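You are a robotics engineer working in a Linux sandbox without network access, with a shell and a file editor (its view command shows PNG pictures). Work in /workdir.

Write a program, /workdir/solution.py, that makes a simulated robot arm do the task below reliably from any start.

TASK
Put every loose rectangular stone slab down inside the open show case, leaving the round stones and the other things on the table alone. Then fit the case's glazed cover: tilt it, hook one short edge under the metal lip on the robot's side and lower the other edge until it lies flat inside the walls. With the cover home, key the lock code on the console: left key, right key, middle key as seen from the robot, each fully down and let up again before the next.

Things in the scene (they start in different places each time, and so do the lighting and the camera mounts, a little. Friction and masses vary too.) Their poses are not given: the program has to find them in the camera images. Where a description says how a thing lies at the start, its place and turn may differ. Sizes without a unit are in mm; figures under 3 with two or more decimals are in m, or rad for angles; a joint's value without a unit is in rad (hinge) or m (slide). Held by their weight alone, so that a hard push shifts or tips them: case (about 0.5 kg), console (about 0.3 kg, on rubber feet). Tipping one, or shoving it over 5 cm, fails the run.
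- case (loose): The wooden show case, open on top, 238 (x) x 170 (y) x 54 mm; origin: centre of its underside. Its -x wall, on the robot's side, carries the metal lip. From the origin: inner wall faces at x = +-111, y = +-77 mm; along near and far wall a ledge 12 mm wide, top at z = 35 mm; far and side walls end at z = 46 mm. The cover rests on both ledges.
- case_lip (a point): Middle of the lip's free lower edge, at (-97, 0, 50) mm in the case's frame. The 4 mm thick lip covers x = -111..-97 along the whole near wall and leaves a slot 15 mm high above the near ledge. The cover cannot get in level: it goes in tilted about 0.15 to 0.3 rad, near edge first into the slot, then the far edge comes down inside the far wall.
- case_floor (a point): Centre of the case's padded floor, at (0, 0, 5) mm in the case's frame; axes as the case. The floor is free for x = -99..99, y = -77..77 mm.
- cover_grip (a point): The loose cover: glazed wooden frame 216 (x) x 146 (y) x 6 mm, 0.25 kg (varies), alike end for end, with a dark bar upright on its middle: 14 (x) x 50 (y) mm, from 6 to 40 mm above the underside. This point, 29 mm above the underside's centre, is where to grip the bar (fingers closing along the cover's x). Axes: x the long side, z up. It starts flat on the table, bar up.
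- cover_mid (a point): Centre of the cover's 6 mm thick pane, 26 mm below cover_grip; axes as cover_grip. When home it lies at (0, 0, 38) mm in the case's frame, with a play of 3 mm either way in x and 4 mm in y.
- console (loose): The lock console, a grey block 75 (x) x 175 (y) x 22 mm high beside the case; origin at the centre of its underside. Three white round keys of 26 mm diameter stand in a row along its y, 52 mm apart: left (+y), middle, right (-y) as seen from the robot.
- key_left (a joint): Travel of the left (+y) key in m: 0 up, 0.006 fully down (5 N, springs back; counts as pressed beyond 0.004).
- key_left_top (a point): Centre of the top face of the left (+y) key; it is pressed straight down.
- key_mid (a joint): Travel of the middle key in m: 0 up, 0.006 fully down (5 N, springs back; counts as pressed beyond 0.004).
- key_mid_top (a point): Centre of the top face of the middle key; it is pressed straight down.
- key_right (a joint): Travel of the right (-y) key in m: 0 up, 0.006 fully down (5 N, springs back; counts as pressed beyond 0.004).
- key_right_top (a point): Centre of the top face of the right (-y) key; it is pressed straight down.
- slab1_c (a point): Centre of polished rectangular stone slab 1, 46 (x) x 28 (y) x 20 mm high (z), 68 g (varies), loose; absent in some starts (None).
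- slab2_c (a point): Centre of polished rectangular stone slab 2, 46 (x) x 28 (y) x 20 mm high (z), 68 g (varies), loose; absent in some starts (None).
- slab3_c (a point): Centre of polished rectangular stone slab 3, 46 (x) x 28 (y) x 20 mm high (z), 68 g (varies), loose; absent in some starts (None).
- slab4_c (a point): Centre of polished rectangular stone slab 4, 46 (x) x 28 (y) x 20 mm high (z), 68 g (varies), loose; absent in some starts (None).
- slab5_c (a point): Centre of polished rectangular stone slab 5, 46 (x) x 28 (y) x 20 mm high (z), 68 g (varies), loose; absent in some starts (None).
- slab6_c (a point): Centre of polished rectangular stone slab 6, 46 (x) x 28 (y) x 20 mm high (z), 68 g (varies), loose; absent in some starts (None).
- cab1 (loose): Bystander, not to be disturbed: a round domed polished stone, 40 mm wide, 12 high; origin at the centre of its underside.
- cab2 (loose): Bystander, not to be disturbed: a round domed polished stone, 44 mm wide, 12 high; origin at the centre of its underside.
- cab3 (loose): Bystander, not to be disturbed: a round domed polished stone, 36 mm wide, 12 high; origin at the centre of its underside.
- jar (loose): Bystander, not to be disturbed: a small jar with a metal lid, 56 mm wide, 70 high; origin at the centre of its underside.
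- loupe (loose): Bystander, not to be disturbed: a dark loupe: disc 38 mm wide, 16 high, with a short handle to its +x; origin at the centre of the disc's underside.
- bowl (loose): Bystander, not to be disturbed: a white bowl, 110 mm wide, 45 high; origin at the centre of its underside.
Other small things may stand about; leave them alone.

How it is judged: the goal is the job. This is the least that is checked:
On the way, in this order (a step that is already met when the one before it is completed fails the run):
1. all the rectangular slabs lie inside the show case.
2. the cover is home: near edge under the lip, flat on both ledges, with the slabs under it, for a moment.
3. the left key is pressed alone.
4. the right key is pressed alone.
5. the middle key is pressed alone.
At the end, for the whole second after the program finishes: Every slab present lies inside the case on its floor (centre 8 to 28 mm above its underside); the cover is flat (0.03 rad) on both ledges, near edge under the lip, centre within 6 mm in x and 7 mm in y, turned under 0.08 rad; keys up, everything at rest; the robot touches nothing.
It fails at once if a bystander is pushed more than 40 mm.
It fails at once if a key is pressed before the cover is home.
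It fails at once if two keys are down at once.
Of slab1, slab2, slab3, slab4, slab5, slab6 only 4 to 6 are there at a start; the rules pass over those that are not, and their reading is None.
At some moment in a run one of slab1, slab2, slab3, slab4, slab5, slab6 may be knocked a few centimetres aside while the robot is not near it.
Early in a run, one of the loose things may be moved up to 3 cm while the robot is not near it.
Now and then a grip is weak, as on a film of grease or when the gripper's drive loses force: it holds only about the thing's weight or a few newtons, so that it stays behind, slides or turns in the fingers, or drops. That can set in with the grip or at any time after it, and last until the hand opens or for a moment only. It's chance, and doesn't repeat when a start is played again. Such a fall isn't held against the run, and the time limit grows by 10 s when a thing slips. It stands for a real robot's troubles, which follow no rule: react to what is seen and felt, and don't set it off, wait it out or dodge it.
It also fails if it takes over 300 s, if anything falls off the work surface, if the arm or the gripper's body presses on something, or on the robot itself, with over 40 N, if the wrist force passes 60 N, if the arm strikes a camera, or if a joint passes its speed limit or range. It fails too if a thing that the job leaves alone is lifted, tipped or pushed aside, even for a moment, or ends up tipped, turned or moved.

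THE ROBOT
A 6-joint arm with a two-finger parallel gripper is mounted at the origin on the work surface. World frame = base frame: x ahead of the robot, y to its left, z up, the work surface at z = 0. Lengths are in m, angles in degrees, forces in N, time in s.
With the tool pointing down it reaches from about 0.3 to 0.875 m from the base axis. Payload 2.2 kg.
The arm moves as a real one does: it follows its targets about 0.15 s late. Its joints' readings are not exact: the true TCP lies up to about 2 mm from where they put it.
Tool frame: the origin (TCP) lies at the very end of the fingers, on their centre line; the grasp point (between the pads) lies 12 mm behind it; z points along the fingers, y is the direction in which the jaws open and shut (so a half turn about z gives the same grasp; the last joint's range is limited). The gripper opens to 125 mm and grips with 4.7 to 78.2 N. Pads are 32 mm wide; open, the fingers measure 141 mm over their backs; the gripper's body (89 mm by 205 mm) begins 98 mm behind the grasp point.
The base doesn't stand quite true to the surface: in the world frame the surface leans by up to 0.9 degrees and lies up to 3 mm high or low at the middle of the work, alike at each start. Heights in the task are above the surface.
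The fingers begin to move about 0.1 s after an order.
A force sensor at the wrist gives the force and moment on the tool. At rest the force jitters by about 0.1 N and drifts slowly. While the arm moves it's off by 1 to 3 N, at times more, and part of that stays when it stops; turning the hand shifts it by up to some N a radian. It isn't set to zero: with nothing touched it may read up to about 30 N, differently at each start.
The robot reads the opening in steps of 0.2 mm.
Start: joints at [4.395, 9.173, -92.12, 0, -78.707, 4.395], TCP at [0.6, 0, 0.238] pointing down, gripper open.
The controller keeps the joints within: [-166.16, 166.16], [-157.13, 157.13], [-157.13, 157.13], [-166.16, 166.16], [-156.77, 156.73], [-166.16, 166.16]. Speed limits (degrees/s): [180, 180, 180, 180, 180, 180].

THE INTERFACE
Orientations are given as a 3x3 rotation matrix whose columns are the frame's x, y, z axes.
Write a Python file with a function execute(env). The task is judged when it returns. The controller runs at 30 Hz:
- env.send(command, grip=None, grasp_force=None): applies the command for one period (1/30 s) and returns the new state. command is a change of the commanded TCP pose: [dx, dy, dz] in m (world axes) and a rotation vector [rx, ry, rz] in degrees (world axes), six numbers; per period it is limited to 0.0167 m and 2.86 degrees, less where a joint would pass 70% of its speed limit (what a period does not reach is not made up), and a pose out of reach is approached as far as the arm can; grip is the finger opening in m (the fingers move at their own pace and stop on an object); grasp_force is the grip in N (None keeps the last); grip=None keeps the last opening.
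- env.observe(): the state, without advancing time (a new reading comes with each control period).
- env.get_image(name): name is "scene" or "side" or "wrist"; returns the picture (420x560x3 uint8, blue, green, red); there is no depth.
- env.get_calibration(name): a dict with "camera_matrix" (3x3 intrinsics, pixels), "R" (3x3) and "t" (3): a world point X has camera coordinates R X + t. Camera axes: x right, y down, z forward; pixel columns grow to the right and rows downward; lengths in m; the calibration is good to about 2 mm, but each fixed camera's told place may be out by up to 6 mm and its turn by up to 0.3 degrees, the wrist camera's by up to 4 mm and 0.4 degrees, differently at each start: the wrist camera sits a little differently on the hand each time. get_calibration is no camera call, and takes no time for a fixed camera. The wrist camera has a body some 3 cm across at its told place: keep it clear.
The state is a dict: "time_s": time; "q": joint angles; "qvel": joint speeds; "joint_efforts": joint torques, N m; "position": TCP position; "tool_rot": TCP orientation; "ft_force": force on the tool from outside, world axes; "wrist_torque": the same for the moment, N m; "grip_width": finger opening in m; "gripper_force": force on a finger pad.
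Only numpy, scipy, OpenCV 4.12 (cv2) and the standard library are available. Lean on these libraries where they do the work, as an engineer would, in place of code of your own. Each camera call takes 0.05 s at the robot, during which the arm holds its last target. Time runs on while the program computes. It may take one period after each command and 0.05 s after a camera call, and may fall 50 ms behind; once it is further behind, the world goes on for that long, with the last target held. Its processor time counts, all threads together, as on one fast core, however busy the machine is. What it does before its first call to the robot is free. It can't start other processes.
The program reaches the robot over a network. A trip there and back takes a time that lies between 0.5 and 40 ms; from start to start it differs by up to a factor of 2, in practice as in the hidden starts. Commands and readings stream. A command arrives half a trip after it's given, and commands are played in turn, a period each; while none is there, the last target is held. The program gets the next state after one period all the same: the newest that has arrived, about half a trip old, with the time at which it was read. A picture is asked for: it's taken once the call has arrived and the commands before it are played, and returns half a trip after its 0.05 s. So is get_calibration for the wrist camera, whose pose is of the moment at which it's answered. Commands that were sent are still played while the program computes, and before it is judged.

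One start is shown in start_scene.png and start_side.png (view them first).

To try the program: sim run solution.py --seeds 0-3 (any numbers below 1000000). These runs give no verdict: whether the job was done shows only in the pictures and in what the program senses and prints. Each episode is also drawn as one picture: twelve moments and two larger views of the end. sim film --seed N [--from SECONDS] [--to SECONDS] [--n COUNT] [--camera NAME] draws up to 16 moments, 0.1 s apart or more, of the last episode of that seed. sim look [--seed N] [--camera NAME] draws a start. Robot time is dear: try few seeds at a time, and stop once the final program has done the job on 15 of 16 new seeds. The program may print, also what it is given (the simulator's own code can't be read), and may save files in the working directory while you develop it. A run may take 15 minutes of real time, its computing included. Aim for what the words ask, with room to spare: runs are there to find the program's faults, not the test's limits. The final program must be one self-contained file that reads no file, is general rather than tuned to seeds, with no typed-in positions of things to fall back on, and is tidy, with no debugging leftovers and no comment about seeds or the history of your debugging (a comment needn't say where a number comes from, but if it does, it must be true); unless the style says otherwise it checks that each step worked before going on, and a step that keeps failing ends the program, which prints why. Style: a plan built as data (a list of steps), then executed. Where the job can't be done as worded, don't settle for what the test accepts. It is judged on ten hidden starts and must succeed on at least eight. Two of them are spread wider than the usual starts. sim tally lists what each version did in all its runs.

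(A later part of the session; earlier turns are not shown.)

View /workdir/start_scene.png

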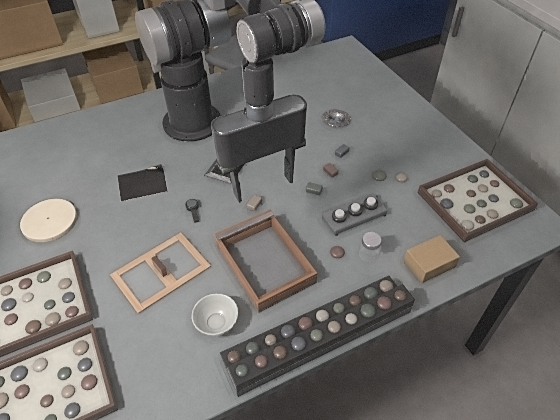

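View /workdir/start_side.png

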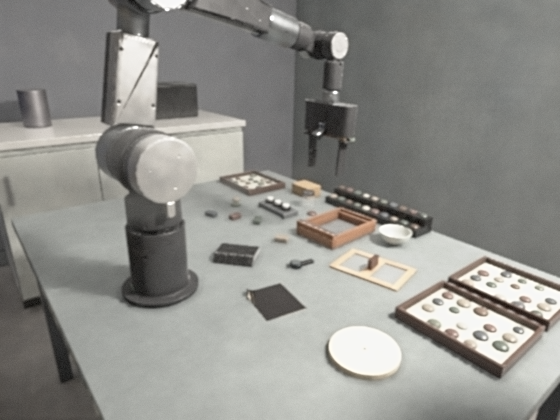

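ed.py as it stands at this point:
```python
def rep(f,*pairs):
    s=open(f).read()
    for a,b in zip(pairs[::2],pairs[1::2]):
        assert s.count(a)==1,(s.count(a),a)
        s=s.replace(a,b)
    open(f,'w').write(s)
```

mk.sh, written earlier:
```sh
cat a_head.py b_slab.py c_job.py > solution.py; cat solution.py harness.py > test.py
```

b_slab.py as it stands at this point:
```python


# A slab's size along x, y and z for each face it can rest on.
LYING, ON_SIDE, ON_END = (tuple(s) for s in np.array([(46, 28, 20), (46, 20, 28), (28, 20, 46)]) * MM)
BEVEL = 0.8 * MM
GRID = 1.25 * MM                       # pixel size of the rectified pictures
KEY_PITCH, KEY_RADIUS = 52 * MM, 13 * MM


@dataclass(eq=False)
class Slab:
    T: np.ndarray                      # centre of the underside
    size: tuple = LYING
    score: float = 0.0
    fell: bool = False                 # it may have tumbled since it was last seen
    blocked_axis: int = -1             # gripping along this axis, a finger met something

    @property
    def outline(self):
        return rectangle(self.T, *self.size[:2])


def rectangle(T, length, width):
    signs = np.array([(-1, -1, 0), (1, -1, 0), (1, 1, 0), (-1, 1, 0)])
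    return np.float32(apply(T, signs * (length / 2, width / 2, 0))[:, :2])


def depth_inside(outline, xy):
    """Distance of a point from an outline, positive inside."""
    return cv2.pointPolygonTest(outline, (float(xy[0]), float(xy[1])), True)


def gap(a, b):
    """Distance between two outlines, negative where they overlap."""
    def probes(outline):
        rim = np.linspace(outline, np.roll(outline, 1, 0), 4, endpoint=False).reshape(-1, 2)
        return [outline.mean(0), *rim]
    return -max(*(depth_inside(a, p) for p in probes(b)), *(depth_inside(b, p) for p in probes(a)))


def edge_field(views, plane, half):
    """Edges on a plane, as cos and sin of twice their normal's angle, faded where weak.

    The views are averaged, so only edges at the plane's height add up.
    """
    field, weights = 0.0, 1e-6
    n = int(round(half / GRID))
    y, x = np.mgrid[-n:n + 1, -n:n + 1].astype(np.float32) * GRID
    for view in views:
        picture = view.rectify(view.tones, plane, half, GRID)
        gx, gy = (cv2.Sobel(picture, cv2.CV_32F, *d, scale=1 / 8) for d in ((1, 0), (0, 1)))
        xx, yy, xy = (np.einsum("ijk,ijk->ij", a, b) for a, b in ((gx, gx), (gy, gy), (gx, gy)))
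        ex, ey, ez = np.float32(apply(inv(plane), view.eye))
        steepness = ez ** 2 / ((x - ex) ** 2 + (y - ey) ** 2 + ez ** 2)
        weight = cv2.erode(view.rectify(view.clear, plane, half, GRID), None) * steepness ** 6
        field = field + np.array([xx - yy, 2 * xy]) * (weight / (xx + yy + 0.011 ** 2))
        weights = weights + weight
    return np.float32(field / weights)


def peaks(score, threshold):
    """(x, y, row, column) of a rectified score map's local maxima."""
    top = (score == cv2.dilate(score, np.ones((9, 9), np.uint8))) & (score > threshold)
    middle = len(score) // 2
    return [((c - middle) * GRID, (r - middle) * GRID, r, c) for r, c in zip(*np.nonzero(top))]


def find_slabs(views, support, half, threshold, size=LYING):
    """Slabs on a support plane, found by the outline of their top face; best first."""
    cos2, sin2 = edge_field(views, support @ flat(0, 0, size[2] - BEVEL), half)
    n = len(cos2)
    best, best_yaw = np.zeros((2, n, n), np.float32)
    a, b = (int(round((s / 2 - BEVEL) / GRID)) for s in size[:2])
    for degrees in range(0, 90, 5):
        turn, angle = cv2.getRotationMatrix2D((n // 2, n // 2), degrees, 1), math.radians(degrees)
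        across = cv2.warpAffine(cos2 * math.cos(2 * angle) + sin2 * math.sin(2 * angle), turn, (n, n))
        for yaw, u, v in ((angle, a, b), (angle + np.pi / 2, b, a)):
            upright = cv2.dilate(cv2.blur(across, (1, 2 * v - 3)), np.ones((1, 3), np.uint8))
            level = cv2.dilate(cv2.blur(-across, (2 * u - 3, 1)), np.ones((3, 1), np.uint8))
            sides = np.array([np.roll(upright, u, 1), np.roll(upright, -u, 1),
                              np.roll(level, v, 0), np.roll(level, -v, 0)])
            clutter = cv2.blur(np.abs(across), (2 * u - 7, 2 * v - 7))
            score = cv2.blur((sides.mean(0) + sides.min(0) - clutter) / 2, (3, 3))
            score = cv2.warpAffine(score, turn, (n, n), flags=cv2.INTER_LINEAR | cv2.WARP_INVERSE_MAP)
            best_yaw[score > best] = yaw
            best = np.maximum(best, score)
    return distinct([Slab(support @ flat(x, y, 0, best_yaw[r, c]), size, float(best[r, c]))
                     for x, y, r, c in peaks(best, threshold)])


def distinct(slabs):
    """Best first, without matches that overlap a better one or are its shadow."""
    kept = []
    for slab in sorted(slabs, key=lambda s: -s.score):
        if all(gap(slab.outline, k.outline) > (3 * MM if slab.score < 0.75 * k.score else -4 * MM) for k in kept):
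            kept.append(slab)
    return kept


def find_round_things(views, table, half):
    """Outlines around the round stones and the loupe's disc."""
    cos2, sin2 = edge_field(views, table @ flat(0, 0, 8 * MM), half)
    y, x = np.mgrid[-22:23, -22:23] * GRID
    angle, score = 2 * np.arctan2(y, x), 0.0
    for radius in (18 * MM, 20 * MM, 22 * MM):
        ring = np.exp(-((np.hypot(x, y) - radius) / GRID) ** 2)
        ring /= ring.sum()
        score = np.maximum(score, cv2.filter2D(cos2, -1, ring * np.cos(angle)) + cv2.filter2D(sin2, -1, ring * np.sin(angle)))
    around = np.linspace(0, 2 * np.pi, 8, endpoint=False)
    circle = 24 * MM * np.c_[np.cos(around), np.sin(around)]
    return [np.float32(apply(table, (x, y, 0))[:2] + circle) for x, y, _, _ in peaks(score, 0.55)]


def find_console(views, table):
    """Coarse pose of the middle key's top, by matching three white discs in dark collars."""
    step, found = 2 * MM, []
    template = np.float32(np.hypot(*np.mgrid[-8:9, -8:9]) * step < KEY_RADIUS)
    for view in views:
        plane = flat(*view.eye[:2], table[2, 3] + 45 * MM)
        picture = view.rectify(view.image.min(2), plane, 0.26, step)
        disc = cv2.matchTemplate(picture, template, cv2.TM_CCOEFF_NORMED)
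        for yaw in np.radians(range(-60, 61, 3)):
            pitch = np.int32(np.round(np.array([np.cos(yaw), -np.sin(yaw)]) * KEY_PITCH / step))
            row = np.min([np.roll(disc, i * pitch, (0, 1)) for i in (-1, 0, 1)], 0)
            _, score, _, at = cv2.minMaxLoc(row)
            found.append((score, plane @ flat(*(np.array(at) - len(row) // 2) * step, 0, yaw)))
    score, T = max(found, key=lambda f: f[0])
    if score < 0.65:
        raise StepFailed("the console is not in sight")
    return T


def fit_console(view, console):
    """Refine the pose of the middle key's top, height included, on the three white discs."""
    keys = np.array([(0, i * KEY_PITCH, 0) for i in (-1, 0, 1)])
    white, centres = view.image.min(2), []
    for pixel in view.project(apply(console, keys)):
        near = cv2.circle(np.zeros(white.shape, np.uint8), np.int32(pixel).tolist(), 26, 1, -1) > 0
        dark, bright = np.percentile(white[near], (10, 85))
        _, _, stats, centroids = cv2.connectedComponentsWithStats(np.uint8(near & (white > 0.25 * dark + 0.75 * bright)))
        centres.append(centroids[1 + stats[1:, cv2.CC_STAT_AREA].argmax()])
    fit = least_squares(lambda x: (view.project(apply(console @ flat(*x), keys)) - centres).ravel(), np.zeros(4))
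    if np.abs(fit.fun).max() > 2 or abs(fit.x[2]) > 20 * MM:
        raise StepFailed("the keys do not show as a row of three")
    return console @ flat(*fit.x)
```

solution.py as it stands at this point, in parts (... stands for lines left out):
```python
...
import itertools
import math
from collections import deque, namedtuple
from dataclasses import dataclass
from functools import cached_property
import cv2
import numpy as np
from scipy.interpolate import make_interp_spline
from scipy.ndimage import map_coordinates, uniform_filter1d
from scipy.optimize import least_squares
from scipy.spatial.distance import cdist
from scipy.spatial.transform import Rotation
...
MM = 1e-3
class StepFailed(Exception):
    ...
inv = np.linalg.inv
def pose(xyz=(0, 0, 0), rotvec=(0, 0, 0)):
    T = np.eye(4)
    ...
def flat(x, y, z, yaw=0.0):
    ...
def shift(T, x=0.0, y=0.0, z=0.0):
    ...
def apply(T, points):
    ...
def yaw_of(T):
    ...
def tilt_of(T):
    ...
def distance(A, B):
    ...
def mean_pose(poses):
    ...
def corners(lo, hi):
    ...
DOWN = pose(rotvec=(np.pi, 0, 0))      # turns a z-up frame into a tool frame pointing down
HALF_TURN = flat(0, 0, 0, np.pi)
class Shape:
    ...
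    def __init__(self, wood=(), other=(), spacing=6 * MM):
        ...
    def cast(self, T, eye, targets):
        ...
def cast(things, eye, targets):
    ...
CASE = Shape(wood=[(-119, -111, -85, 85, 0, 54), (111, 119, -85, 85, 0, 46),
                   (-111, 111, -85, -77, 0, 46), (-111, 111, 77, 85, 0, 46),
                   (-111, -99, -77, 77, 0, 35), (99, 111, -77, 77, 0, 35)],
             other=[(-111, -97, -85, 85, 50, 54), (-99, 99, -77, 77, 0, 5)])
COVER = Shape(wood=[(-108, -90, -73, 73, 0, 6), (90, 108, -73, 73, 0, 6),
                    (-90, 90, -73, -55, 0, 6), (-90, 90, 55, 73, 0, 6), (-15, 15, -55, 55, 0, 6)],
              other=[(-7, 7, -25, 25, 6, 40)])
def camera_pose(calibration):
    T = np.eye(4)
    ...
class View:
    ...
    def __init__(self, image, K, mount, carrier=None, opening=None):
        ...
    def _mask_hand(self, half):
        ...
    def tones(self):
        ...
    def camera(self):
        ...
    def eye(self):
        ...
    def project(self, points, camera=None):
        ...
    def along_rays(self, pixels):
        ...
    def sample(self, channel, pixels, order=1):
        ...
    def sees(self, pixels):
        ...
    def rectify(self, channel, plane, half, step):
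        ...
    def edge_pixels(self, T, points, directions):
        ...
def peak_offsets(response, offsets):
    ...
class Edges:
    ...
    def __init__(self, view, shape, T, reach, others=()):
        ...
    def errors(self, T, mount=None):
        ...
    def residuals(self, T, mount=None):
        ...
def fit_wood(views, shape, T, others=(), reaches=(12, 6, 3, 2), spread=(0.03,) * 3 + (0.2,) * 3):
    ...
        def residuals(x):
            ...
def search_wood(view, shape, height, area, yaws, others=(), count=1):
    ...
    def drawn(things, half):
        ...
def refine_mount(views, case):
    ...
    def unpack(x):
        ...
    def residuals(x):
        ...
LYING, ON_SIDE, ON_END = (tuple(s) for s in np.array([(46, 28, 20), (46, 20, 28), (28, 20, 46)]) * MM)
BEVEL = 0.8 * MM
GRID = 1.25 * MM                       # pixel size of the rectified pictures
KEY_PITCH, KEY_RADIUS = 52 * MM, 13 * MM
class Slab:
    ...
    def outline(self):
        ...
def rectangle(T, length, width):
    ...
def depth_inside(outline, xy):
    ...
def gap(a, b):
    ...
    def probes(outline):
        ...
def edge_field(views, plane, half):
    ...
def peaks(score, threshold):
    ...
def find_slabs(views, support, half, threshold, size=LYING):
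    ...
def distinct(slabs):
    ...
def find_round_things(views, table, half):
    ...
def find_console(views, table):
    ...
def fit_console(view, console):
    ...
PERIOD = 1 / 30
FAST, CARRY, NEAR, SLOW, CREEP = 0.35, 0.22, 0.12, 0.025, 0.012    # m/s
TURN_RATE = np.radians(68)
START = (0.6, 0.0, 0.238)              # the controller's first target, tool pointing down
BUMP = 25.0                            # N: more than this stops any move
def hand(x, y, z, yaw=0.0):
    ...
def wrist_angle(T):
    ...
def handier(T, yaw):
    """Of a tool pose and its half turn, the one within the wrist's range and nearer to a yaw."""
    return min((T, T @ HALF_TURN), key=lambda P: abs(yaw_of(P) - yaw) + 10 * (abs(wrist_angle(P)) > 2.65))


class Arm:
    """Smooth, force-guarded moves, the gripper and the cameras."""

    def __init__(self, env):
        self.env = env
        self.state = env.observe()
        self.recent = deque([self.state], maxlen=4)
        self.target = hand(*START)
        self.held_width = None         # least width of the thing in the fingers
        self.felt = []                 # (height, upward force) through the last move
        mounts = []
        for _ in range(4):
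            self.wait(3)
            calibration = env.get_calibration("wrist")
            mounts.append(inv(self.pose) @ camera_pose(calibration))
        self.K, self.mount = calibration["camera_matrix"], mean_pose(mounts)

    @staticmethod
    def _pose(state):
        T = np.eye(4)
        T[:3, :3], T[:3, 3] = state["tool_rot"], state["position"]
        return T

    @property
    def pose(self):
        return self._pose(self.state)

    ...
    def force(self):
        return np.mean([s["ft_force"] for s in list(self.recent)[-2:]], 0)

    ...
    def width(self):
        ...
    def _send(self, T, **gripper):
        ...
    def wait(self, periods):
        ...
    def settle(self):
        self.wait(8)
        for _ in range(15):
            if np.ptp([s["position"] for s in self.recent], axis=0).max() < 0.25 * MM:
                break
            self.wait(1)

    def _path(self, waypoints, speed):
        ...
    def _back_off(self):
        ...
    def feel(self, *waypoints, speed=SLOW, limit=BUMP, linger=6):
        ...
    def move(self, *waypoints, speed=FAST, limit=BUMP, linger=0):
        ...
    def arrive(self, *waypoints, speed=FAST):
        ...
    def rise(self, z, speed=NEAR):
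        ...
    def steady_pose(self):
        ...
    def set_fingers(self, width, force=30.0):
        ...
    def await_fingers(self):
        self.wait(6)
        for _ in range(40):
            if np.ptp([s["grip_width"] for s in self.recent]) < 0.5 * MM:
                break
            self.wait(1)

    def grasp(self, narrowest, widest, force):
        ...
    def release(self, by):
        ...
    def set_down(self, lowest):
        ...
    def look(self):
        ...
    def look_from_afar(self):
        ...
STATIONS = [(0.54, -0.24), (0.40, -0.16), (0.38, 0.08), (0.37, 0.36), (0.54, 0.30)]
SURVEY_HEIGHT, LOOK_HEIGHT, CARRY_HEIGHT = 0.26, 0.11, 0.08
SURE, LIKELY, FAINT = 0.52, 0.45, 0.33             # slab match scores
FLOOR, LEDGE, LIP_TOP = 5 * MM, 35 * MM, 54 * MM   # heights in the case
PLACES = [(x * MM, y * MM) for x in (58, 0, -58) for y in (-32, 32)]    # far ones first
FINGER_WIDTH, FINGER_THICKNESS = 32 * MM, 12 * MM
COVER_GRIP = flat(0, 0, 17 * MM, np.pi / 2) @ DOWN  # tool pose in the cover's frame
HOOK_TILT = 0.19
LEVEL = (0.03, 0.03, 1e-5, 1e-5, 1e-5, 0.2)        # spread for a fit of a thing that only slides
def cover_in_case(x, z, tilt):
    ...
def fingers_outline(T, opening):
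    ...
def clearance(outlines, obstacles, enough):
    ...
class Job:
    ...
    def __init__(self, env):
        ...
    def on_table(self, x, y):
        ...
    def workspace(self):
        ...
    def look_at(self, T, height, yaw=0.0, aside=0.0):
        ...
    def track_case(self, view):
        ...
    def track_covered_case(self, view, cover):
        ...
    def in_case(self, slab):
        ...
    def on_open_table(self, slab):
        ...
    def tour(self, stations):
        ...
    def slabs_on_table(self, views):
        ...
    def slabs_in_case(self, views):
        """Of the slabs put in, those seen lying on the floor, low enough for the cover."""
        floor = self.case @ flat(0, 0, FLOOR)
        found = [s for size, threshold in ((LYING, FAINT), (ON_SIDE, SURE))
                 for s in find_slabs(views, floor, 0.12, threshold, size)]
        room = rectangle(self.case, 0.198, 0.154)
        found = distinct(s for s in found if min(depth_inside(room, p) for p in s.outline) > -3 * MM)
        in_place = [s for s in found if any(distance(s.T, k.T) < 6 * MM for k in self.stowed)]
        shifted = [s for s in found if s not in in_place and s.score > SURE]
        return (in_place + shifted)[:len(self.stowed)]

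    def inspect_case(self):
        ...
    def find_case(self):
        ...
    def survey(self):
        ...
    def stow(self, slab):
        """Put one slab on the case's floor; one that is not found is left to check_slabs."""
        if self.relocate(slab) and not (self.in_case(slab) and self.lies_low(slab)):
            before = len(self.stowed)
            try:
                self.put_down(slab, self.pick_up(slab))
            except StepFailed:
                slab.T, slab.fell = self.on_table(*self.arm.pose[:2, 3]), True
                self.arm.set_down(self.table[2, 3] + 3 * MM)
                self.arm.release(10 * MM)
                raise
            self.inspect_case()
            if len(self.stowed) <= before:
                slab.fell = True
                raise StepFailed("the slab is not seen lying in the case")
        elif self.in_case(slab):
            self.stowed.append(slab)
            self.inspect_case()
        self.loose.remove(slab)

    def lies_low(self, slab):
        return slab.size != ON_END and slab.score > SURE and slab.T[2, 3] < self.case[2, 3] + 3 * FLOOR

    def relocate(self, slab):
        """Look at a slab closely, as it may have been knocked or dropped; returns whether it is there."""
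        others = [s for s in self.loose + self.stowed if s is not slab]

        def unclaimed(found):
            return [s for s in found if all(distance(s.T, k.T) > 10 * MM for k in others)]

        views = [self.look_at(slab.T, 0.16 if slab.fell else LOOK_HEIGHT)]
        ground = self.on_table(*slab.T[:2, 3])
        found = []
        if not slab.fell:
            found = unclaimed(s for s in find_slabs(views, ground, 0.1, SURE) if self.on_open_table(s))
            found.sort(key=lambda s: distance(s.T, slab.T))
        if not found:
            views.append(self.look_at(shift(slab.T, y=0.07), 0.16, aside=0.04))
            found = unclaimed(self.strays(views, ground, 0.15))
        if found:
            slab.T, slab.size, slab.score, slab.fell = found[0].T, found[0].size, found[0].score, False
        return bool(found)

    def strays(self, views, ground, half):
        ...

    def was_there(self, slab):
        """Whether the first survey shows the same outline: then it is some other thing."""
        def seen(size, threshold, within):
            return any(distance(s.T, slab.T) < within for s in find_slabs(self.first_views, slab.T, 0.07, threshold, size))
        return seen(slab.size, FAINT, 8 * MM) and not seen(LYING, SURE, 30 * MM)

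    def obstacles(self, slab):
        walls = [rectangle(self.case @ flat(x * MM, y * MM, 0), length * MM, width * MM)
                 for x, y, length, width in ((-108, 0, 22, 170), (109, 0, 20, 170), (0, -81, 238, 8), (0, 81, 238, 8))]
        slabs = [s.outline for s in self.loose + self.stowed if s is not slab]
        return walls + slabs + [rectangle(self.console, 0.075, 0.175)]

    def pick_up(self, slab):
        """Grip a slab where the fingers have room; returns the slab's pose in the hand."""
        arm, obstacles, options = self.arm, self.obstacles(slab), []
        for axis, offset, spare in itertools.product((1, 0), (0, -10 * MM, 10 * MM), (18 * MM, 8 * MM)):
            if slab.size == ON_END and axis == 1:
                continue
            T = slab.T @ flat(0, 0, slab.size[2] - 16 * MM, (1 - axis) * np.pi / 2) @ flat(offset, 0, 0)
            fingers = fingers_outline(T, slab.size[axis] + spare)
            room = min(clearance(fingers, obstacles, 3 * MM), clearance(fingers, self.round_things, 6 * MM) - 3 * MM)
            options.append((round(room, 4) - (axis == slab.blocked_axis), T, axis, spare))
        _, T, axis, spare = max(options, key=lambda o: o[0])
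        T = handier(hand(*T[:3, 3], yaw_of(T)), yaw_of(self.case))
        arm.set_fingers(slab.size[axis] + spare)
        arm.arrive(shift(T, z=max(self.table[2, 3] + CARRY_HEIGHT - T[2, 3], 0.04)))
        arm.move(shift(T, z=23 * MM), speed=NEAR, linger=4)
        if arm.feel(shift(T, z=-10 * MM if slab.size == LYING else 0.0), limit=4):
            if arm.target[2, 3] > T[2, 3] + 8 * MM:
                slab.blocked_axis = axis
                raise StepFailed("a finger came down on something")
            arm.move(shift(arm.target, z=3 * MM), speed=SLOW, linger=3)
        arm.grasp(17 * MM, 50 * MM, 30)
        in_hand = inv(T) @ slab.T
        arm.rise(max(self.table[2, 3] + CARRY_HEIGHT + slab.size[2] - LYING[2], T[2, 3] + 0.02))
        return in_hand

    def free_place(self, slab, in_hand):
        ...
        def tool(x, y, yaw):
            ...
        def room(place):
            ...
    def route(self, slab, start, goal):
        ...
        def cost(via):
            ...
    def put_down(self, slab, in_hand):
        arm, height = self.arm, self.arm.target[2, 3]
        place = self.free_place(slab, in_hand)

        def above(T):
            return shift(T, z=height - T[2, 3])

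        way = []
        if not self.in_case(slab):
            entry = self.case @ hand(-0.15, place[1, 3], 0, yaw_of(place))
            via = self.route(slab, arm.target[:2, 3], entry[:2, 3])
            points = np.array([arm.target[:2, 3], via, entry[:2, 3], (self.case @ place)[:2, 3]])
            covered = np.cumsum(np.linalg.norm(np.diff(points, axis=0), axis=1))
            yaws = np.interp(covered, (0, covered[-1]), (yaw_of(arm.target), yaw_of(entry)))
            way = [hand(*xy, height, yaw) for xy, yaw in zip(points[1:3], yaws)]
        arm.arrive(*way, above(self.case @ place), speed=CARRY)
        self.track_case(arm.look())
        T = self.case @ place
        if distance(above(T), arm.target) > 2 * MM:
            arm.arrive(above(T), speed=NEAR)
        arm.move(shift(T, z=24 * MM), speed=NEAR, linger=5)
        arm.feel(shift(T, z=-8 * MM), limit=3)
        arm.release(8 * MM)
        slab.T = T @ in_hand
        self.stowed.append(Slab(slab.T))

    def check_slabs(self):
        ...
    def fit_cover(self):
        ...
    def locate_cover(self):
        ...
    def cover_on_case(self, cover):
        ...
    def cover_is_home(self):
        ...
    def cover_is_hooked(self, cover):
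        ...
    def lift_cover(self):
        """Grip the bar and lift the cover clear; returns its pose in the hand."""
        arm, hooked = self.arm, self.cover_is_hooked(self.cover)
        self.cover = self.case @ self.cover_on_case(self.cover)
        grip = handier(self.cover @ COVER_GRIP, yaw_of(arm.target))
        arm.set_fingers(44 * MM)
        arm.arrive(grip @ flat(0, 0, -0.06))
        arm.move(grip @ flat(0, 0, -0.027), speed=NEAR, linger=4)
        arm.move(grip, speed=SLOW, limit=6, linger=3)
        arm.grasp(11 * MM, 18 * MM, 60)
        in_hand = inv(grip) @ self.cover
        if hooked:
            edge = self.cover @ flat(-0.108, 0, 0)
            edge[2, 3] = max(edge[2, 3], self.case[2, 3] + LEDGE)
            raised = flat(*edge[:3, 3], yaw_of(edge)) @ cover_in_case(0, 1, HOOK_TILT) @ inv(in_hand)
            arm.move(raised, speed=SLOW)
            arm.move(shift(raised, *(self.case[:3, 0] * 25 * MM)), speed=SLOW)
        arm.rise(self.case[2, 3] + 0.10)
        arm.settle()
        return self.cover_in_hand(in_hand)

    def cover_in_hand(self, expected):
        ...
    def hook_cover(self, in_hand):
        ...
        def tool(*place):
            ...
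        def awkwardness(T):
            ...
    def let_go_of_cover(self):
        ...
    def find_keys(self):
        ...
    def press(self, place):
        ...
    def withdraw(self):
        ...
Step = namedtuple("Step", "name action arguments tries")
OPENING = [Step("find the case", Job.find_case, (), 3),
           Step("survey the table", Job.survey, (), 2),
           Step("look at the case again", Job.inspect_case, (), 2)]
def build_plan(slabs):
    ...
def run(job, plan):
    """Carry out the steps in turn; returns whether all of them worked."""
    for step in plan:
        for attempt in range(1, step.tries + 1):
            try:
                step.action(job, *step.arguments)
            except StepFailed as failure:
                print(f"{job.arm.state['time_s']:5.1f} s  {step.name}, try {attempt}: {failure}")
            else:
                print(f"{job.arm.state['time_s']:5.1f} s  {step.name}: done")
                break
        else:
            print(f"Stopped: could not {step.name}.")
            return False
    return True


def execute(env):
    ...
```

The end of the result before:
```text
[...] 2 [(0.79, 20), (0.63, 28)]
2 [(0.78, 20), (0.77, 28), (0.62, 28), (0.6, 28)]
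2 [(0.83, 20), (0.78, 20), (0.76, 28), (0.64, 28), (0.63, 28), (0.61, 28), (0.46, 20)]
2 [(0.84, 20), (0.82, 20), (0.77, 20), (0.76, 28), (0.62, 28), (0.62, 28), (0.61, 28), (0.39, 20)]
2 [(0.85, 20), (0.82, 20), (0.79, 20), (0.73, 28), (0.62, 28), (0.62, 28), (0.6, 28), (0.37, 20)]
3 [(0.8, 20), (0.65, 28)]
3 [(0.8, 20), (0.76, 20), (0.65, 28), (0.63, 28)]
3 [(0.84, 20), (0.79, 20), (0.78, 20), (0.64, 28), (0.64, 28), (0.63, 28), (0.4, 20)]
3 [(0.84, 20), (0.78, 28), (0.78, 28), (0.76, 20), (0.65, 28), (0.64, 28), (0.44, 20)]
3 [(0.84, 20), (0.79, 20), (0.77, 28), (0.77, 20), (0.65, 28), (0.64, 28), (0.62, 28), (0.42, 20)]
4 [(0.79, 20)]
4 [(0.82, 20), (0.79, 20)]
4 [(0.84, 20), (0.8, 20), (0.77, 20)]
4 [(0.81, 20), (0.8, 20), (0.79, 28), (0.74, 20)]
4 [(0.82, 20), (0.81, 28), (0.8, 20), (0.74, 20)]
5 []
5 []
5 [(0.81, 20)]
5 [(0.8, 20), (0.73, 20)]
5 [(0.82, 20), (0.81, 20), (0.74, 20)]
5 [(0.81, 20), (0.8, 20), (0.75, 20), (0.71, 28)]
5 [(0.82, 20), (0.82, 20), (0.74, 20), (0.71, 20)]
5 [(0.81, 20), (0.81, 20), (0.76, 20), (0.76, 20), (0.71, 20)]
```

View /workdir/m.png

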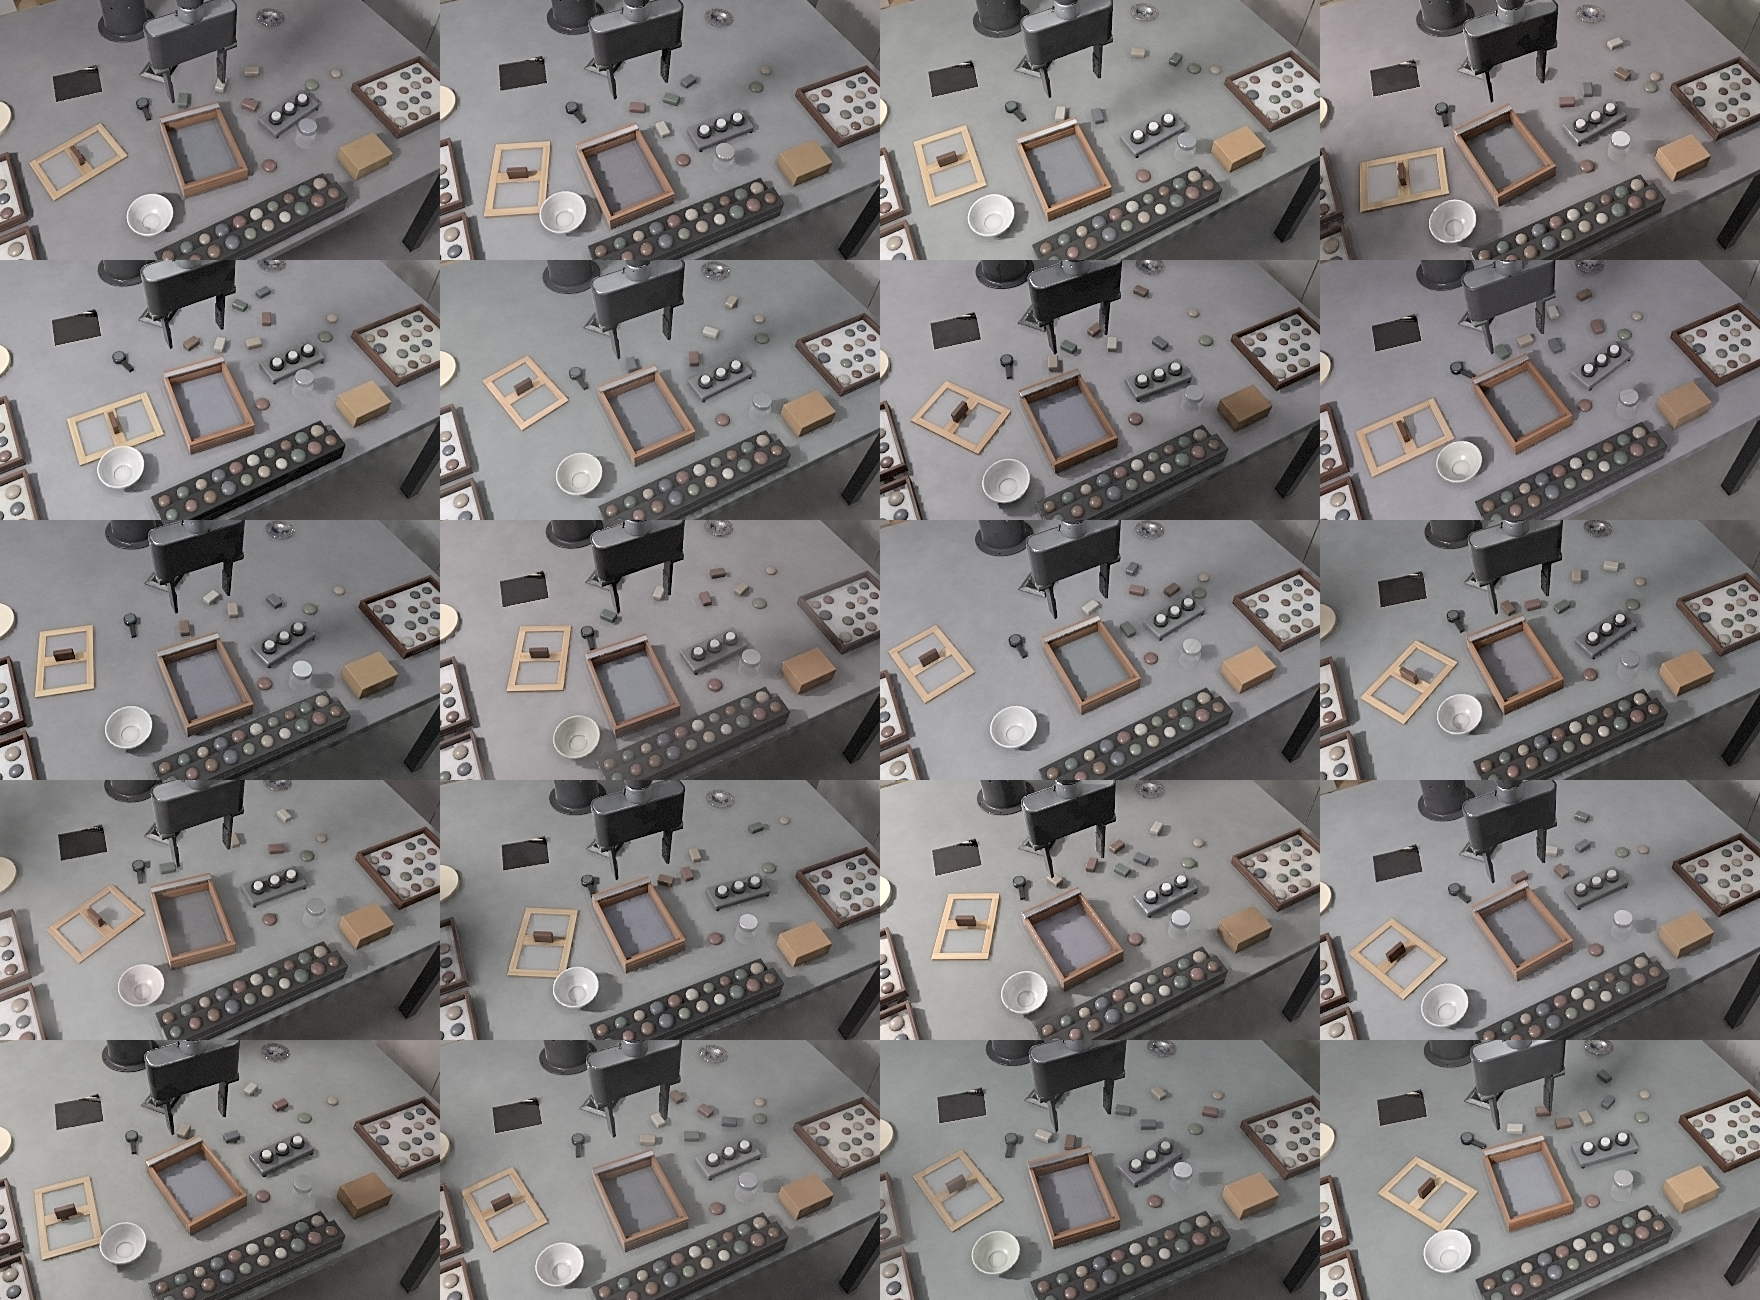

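```bash
cd /workdir; python3 - <<'E'
from ed import rep
rep('b_slab.py','''    kept = []
    for slab in sorted(slabs, key=lambda s: -s.score):
        if all(gap(slab.outline, k.outline) > (3 * MM if slab.score < 0.75 * k.score else -4 * MM) for k in kept):
''','''    def merit(slab):
        return slab.score - 0.08 * (slab.size != LYING)    # bevels and shadows mimic the narrow faces

    kept = []
    for slab in sorted(slabs, key=merit, reverse=True):
        if all(gap(slab.outline, k.outline) > (3 if merit(slab) < 0.75 * merit(k) else -4) * MM for k in kept):
''')
rep('c_job.py',
'''        in_place = [s for s in found if any(distance(s.T, k.T) < 6 * MM for k in self.stowed)]
        shifted = [s for s in found if s not in in_place and s.score > SURE]
        return (in_place + shifted)[:len(self.stowed)]
''','''        return [s for s in found if s.score > (0.6 if s.size == LYING else 0.7)
                or any(distance(s.T, k.T) < 6 * MM for k in self.stowed)]
''',
'''"""Of the slabs put in, those seen lying on the floor, low enough for the cover."""''',
'''"""The slabs on the floor, low enough for the cover; a faint match will do where one was put."""''',
'''        if self.relocate(slab) and not (self.in_case(slab) and self.lies_low(slab)):
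            before = len(self.stowed)
            try:
                self.put_down(slab, self.pick_up(slab))
            except StepFailed:
                slab.T, slab.fell = self.on_table(*self.arm.pose[:2, 3]), True
                self.arm.set_down(self.table[2, 3] + 3 * MM)
                self.arm.release(10 * MM)
                raise
            self.inspect_case()
            if len(self.stowed) <= before:
                slab.fell = True
                raise StepFailed("the slab is not seen lying in the case")
        elif self.in_case(slab):
            self.stowed.append(slab)
            self.inspect_case()
        self.loose.remove(slab)

    def lies_low(self, slab):
        return slab.size != ON_END and slab.score > SURE and slab.T[2, 3] < self.case[2, 3] + 3 * FLOOR
''','''        if not self.relocate(slab):
            self.loose.remove(slab)
            return "not there, left to the final survey"
        if not self.lies_on_floor(slab):
            try:
                self.put_down(slab, self.pick_up(slab))
            except StepFailed:
                slab.T, slab.fell = self.on_table(*self.arm.recent[0]["position"][:2]), True
                self.arm.set_down(self.table[2, 3] + 3 * MM)
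                self.arm.release(10 * MM)
                raise
        before = list(self.stowed)
        self.stowed.append(Slab(slab.T))
        self.inspect_case()
        if len(self.stowed) <= len(before):
            slab.fell = True
            raise StepFailed("the slab is not seen lying in the case")
        self.loose.remove(slab)

    def lies_on_floor(self, slab):
        return (self.in_case(slab) and slab.size != ON_END and slab.score > SURE
                and slab.T[2, 3] < self.case[2, 3] + 3 * FLOOR)
''',
'''        before = list(self.stowed)
''','''        before = len(self.stowed)
''','<= len(before)','<= before',
'''        slab.T = T @ in_hand
        self.stowed.append(Slab(slab.T))
''','''        slab.T = T @ in_hand
''',
'deque([self.state], maxlen=4)','deque([self.state], maxlen=9)',
'''np.mean([s["ft_force"] for s in list(self.recent)[-2:]], 0)''','''self._last("ft_force", 2).mean(0)''',
'''np.ptp([s["position"] for s in self.recent], axis=0)''','''np.ptp(self._last("position", 4), axis=0)''',
'''np.ptp([s["grip_width"] for s in self.recent])''','''np.ptp(self._last("grip_width", 4))''',
'''    @property
    def pose(self):''','''    def _last(self, key, count):
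        return np.array([s[key] for s in self.recent][-count:])

    @property
    def pose(self):''',
'0.16, aside=0.04))','0.16, aside=-0.05))',
'''    def obstacles(self, slab):
''','''    def tall_things(self):
''',
'''        slabs = [s.outline for s in self.loose + self.stowed if s is not slab]
        return walls + slabs + [rectangle(self.console, 0.075, 0.175)]
''','''        return walls + [rectangle(self.console, 0.075, 0.175)]

    def obstacles(self, slab):
        return self.tall_things() + [s.outline for s in self.loose + self.stowed if s is not slab]

    def descend(self, T):
        """Go down to a pose, slowly if the fingers pass close by something tall."""
        roomy = clearance(fingers_outline(T, self.arm.width), self.tall_things(), 10 * MM) >= 10 * MM
        self.arm.move(T, speed=NEAR if roomy else SLOW, limit=BUMP if roomy else 6, linger=5)
''',
'arm.move(shift(T, z=23 * MM), speed=NEAR, linger=4)','self.descend(shift(T, z=23 * MM))',
'arm.move(shift(T, z=24 * MM), speed=NEAR, linger=5)','self.descend(shift(T, z=24 * MM))',
'''        arm.feel(shift(T, z=-8 * MM), limit=3)
''','''        arm.feel(shift(T, z=-8 * MM), limit=3)
        if arm.target[2, 3] > T[2, 3] + 6 * MM:    # too early for the floor: make sure it is contact
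            arm.feel(shift(T, z=-8 * MM), limit=5)
''',
'arm.rise(self.case[2, 3] + 0.10)','arm.rise(self.case[2, 3] + 0.10 + 0.11 * tilt_of(self.cover))',
'''                step.action(job, *step.arguments)''','''                outcome = step.action(job, *step.arguments) or "done"''',
'{step.name}: done")','{step.name}: {outcome}")',
)
E
sh mk.sh; time sim run test.py --seeds 104,106,114
```

```text
seed 104: ran (133.19 s, 7.47 s of it while the program computed)
  peaks (forces smoothed over 0.04 s; joint_speed as a share of its limit): {'wrist_N': 29.43, 'joint_speed': 0.53}
  printed:
      9.2 s  find the case: done
      table [(475, 121, 3, 20, 0.8), (514, 214, 2, 20, 0.74), (442, 297, 1, 20, 0.71), (432, 49, 4, 20, 0.67), (351, 252, 2, 20, 0.67), (334, 346, 1, 20, 0.64)]
     17.4 s  survey the table: done
     23.2 s  look at the case again: done
      reloc True [(475, 122, 3, 20, 0.84)]
      in case [0.83] [654.2, -2.0, 3.4, -0.5, 0.1, -6.4]
     38.1 s  stow slab 1: done
      reloc True [(468, 40, 4, 20, 0.79)]
      in case [0.84, 0.79] [654.4, -1.9, 3.4, -0.5, 0.1, -6.4]
     53.6 s  stow slab 2: done
      reloc True [(512, 214, 2, 20, 0.81)]
      in case [0.85, 0.83, 0.79] [654.2, -2.0, 3.4, -0.5, 0.1, -6.4]
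     69.0 s  stow slab 3: done
      reloc True [(442, 299, 1, 20, 0.77)]
      in case [0.85, 0.82, 0.79, 0.78] [654.4, -1.9, 3.4, -0.5, 0.1, -6.4]
     84.2 s  stow slab 4: done
      reloc True [(352, 254, 2, 20, 0.75)]
      in case [0.85, 0.84, 0.8, 0.78, 0.68] [654.3, -2.0, 3.4, -0.5, 0.1, -6.4]
     99.7 s  stow slab 5: done
      reloc True [(332, 347, 1, 20, 0.63)]
      in case [0.85, 0.83, 0.79, 0.77, 0.73] [654.1, -2.1, 3.4, -0.5, 0.1, -6.4]
    115.8 s  stow slab 6, try 1: the slab is not seen lying in the case
      strays [(653, -33, 9, 20, 0.81), (658, 30, 8, 20, 0.77), (595, -28, 9, 20, 0.75), (598, 36, 8, 20, 0.65)]
      reloc True [(598, 36, 8, 20, 0.65)]
      in case [0.85, 0.83, 0.79, 0.78, 0.69] [654.2, -2.0, 3.4, -0.5, 0.1, -6.4]
    119.8 s  stow slab 6, try 2: the slab is not seen lying in the case
      strays [(652, -34, 9, 20, 0.81), (658, 30, 8, 20, 0.78), (593, -28, 9, 20, 0.75), (599, 36, 8, 20, 0.62)]
      reloc True [(599, 36, 8, 20, 0.62)]
      in case [0.85, 0.82, 0.8, 0.77, 0.7] [654.2, -2.1, 3.4, -0.5, 0.1, -6.4]
    123.8 s  stow slab 6, try 3: the slab is not seen lying in the case
      strays [(653, -35, 9, 20, 0.81), (658, 30, 8, 20, 0.78), (595, -28, 9, 20, 0.74), (598, 36, 8, 20, 0.64)]
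      reloc True [(598, 36, 8, 20, 0.64)]
      in case [0.85, 0.83, 0.79, 0.78, 0.69] [654.2, -2.1, 3.4, -0.5, 0.1, -6.4]
    127.7 s  stow slab 6, try 4: the slab is not seen lying in the case
      strays [(653, -35, 9, 20, 0.8), (658, 30, 8, 20, 0.77), (593, -28, 9, 20, 0.74), (598, 36, 8, 20, 0.65)]
      reloc True [(598, 36, 8, 20, 0.65)]
      in case [0.85, 0.83, 0.79, 0.78, 0.69] [654.3, -2.0, 3.4, -0.5, 0.1, -6.4]
    131.7 s  stow slab 6, try 5: the slab is not seen lying in the case
    Stopped: could not stow slab 6.
    rec 6
seed 106: ran (142.91 s, 7.07 s of it while the program computed)
  peaks (forces smoothed over 0.04 s; joint_speed as a share of its limit): {'wrist_N': 34.11, 'joint_speed': 0.51}
  printed:
      9.3 s  find the case: done
      table [(475, 160, 3, 20, 0.75), (461, -24, 4, 20, 0.75), (534, 290, 2, 20, 0.71), (425, 41, 4, 20, 0.7), (315, 352, 3, 20, 0.68), (400, 141, 4, 20, 0.68)]
     17.3 s  survey the table: done
     22.7 s  look at the case again: done
      reloc True [(461, -24, 4, 20, 0.8)]
      in case [0.84] [659.3, -70.6, 4.1, -0.3, 0.2, -0.8]
     37.4 s  stow slab 1: done
      reloc True [(425, 41, 4, 20, 0.76)]
      in case [0.84, 0.8] [659.2, -70.5, 4.1, -0.3, 0.2, -0.8]
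     52.7 s  stow slab 2: done
      reloc True [(475, 160, 3, 20, 0.83)]
      in case [0.86, 0.85, 0.73] [659.5, -70.4, 4.1, -0.3, 0.2, -0.8]
     67.7 s  stow slab 3: done
      reloc True [(400, 141, 4, 20, 0.8)]
     76.7 s  stow slab 4, try 1: it slipped out of the fingers
      strays [(409, 117, 4, 20, 0.76)]
      reloc True [(409, 117, 4, 20, 0.76)]
      in case [0.86, 0.84, 0.8, 0.72] [659.5, -70.4, 4.1, -0.3, 0.2, -0.8]
     93.4 s  stow slab 4: done
      reloc True [(534, 290, 2, 20, 0.73)]
      in case [0.87, 0.86, 0.81, 0.72, 0.6] [659.8, -70.5, 4.1, -0.3, 0.2, -0.8]
    108.9 s  stow slab 5: done
      reloc True [(312, 354, 3, 20, 0.76)]
      in case [0.86, 0.85, 0.79, 0.71, 0.62] [659.7, -70.5, 4.1, -0.3, 0.2, -0.8]
    125.3 s  stow slab 6, try 1: the slab is not seen lying in the case
      strays [(658, -103, 9, 20, 0.85), (604, -38, 9, 20, 0.79), (603, -102, 9, 20, 0.77), (659, -39, 9, 20, 0.71)]
      reloc True [(604, -38, 9, 20, 0.79)]
      in case [0.86, 0.86, 0.79, 0.72, 0.62] [659.7, -70.5, 4.1, -0.3, 0.2, -0.8]
    129.3 s  stow slab 6, try 2: the slab is not seen lying in the case
      strays [(658, -103, 9, 20, 0.85), (604, -38, 9, 20, 0.81), (603, -102, 9, 20, 0.77), (659, -39, 9, 20, 0.7)]
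      reloc True [(604, -38, 9, 20, 0.81)]
      in case [0.86, 0.84, 0.79, 0.72, 0.63] [659.6, -70.5, 4.1, -0.3, 0.2, -0.8]
    133.6 s  stow slab 6, try 3: the slab is not seen lying in the case
      strays [(658, -103, 9, 20, 0.85), (604, -38, 9, 20, 0.8), (603, -102, 9, 20, 0.77), (659, -39, 9, 20, 0.7)]
      reloc True [(604, -38, 9, 20, 0.8)]
      in case [0.86, 0.85, 0.79, 0.72, 0.63] [659.5, -70.5, 4.1, -0.3, 0.2, -0.8]
    137.4 s  stow slab 6, try 4: the slab is not seen lying in the case
      strays [(659, -103, 9, 20, 0.84), (604, -38, 9, 20, 0.8), (603, -102, 9, 20, 0.78), (659, -39, 9, 20, 0.69)]
      reloc True [(604, -38, 9, 20, 0.8)]
      in case [0.87, 0.85, 0.79, 0.71, 0.63] [659.5, -70.5, 4.1, -0.3, 0.2, -0.8]
    141.4 s  stow slab 6, try 5: the slab is not seen lying in the case
    Stopped: could not stow slab 6.
    rec 8
seed 114: ran (141.27 s, 8.22 s of it while the program computed)
  peaks (forces smoothed over 0.04 s; joint_speed as a share of its limit): {'wrist_N': 30.97, 'joint_speed': 0.5}
  printed:
      9.3 s  find the case: done
      table [(392, 366, 0, 20, 0.79), (438, -9, 3, 20, 0.73), (484, 256, 1, 20, 0.68), (436, 114, 2, 20, 0.68), (406, 215, 1, 20, 0.65), (489, 141, 1, 20, 0.6)]
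     17.6 s  survey the table: done
     23.1 s  look at the case again: done
      reloc True [(438, -7, 3, 20, 0.79)]
      in case [0.85] [649.9, -50.7, 1.9, -0.4, 0.3, 3.6]
     37.7 s  stow slab 1: done
      reloc True [(489, 141, 1, 20, 0.73)]
     44.6 s  stow slab 2, try 1: it slipped out of the fingers
      strays [(484, 256, 1, 20, 0.74), (437, 115, 2, 20, 0.72), (406, 215, 1, 20, 0.72), (489, 141, 1, 20, 0.72)]
      reloc True [(489, 141, 1, 20, 0.72)]
      in case [0.85, 0.77] [649.8, -50.7, 1.9, -0.4, 0.3, 3.6]
     61.2 s  stow slab 2: done
      reloc True [(436, 114, 2, 20, 0.78)]
      in case [0.87, 0.82, 0.77] [649.7, -50.8, 1.9, -0.4, 0.3, 3.6]
     76.0 s  stow slab 3: done
      reloc True [(484, 256, 1, 20, 0.74)]
      in case [0.87, 0.81, 0.76, 0.7] [649.8, -50.7, 1.9, -0.4, 0.3, 3.6]
     91.0 s  stow slab 4: done
      reloc True [(404, 216, 1, 20, 0.75)]
      in case [0.87, 0.82, 0.75, 0.69, 0.46] [649.8, -50.7, 1.9, -0.4, 0.3, 3.6]
    107.2 s  stow slab 5: done
      reloc True [(392, 366, 0, 20, 0.82)]
      in case [0.87, 0.83, 0.76, 0.7, 0.51] [649.8, -50.7, 1.9, -0.4, 0.3, 3.6]
    123.2 s  stow slab 6, try 1: the slab is not seen lying in the case
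      strays [(651, -83, 7, 20, 0.81), (588, -23, 7, 20, 0.76), (648, -21, 7, 20, 0.73), (593, -87, 7, 20, 0.69)]
      reloc True [(588, -23, 7, 20, 0.76)]
      in case [0.87, 0.81, 0.77, 0.71, 0.51] [649.7, -50.8, 1.9, -0.4, 0.3, 3.6]
    127.2 s  stow slab 6, try 2: the slab is not seen lying in the case
      strays [(588, -23, 7, 20, 0.77), (649, -83, 7, 20, 0.76), (648, -21, 7, 20, 0.71), (592, -86, 7, 20, 0.7)]
      reloc True [(588, -23, 7, 20, 0.77)]
      in case [0.87, 0.81, 0.77, 0.72, 0.49] [649.7, -50.8, 1.9, -0.4, 0.3, 3.6]
    131.4 s  stow slab 6, try 3: the slab is not seen lying in the case
      strays [(588, -23, 7, 20, 0.77), (649, -83, 7, 20, 0.77), (648, -21, 7, 20, 0.73), (592, -87, 7, 20, 0.71)]
      reloc True [(588, -23, 7, 20, 0.77)]
      in case [0.87, 0.81, 0.75, 0.72, 0.48] [649.8, -50.8, 1.9, -0.4, 0.3, 3.6]
    135.6 s  stow slab 6, try 4: the slab is not seen lying in the case
      strays [(588, -23, 7, 20, 0.77), (649, -83, 7, 20, 0.76), (592, -86, 7, 20, 0.7), (648, -20, 7, 20, 0.7)]
      reloc True [(588, -23, 7, 20, 0.77)]
      in case [0.87, 0.82, 0.78, 0.72, 0.47] [649.7, -50.8, 1.9, -0.4, 0.3, 3.6]
    139.8 s  stow slab 6, try 5: the slab is not seen lying in the case
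    Stopped: could not stow slab 6.
    rec 7
seed 104 drawn, picture: /workdir/pics/film_11_104.png
seed 106 drawn, picture: /workdir/pics/film_11_106.png
seed 114 drawn, picture: /workdir/pics/film_11_114.png
3 run

real	3m2.749s
user	0m0.039s
sys	0m0.000s
```

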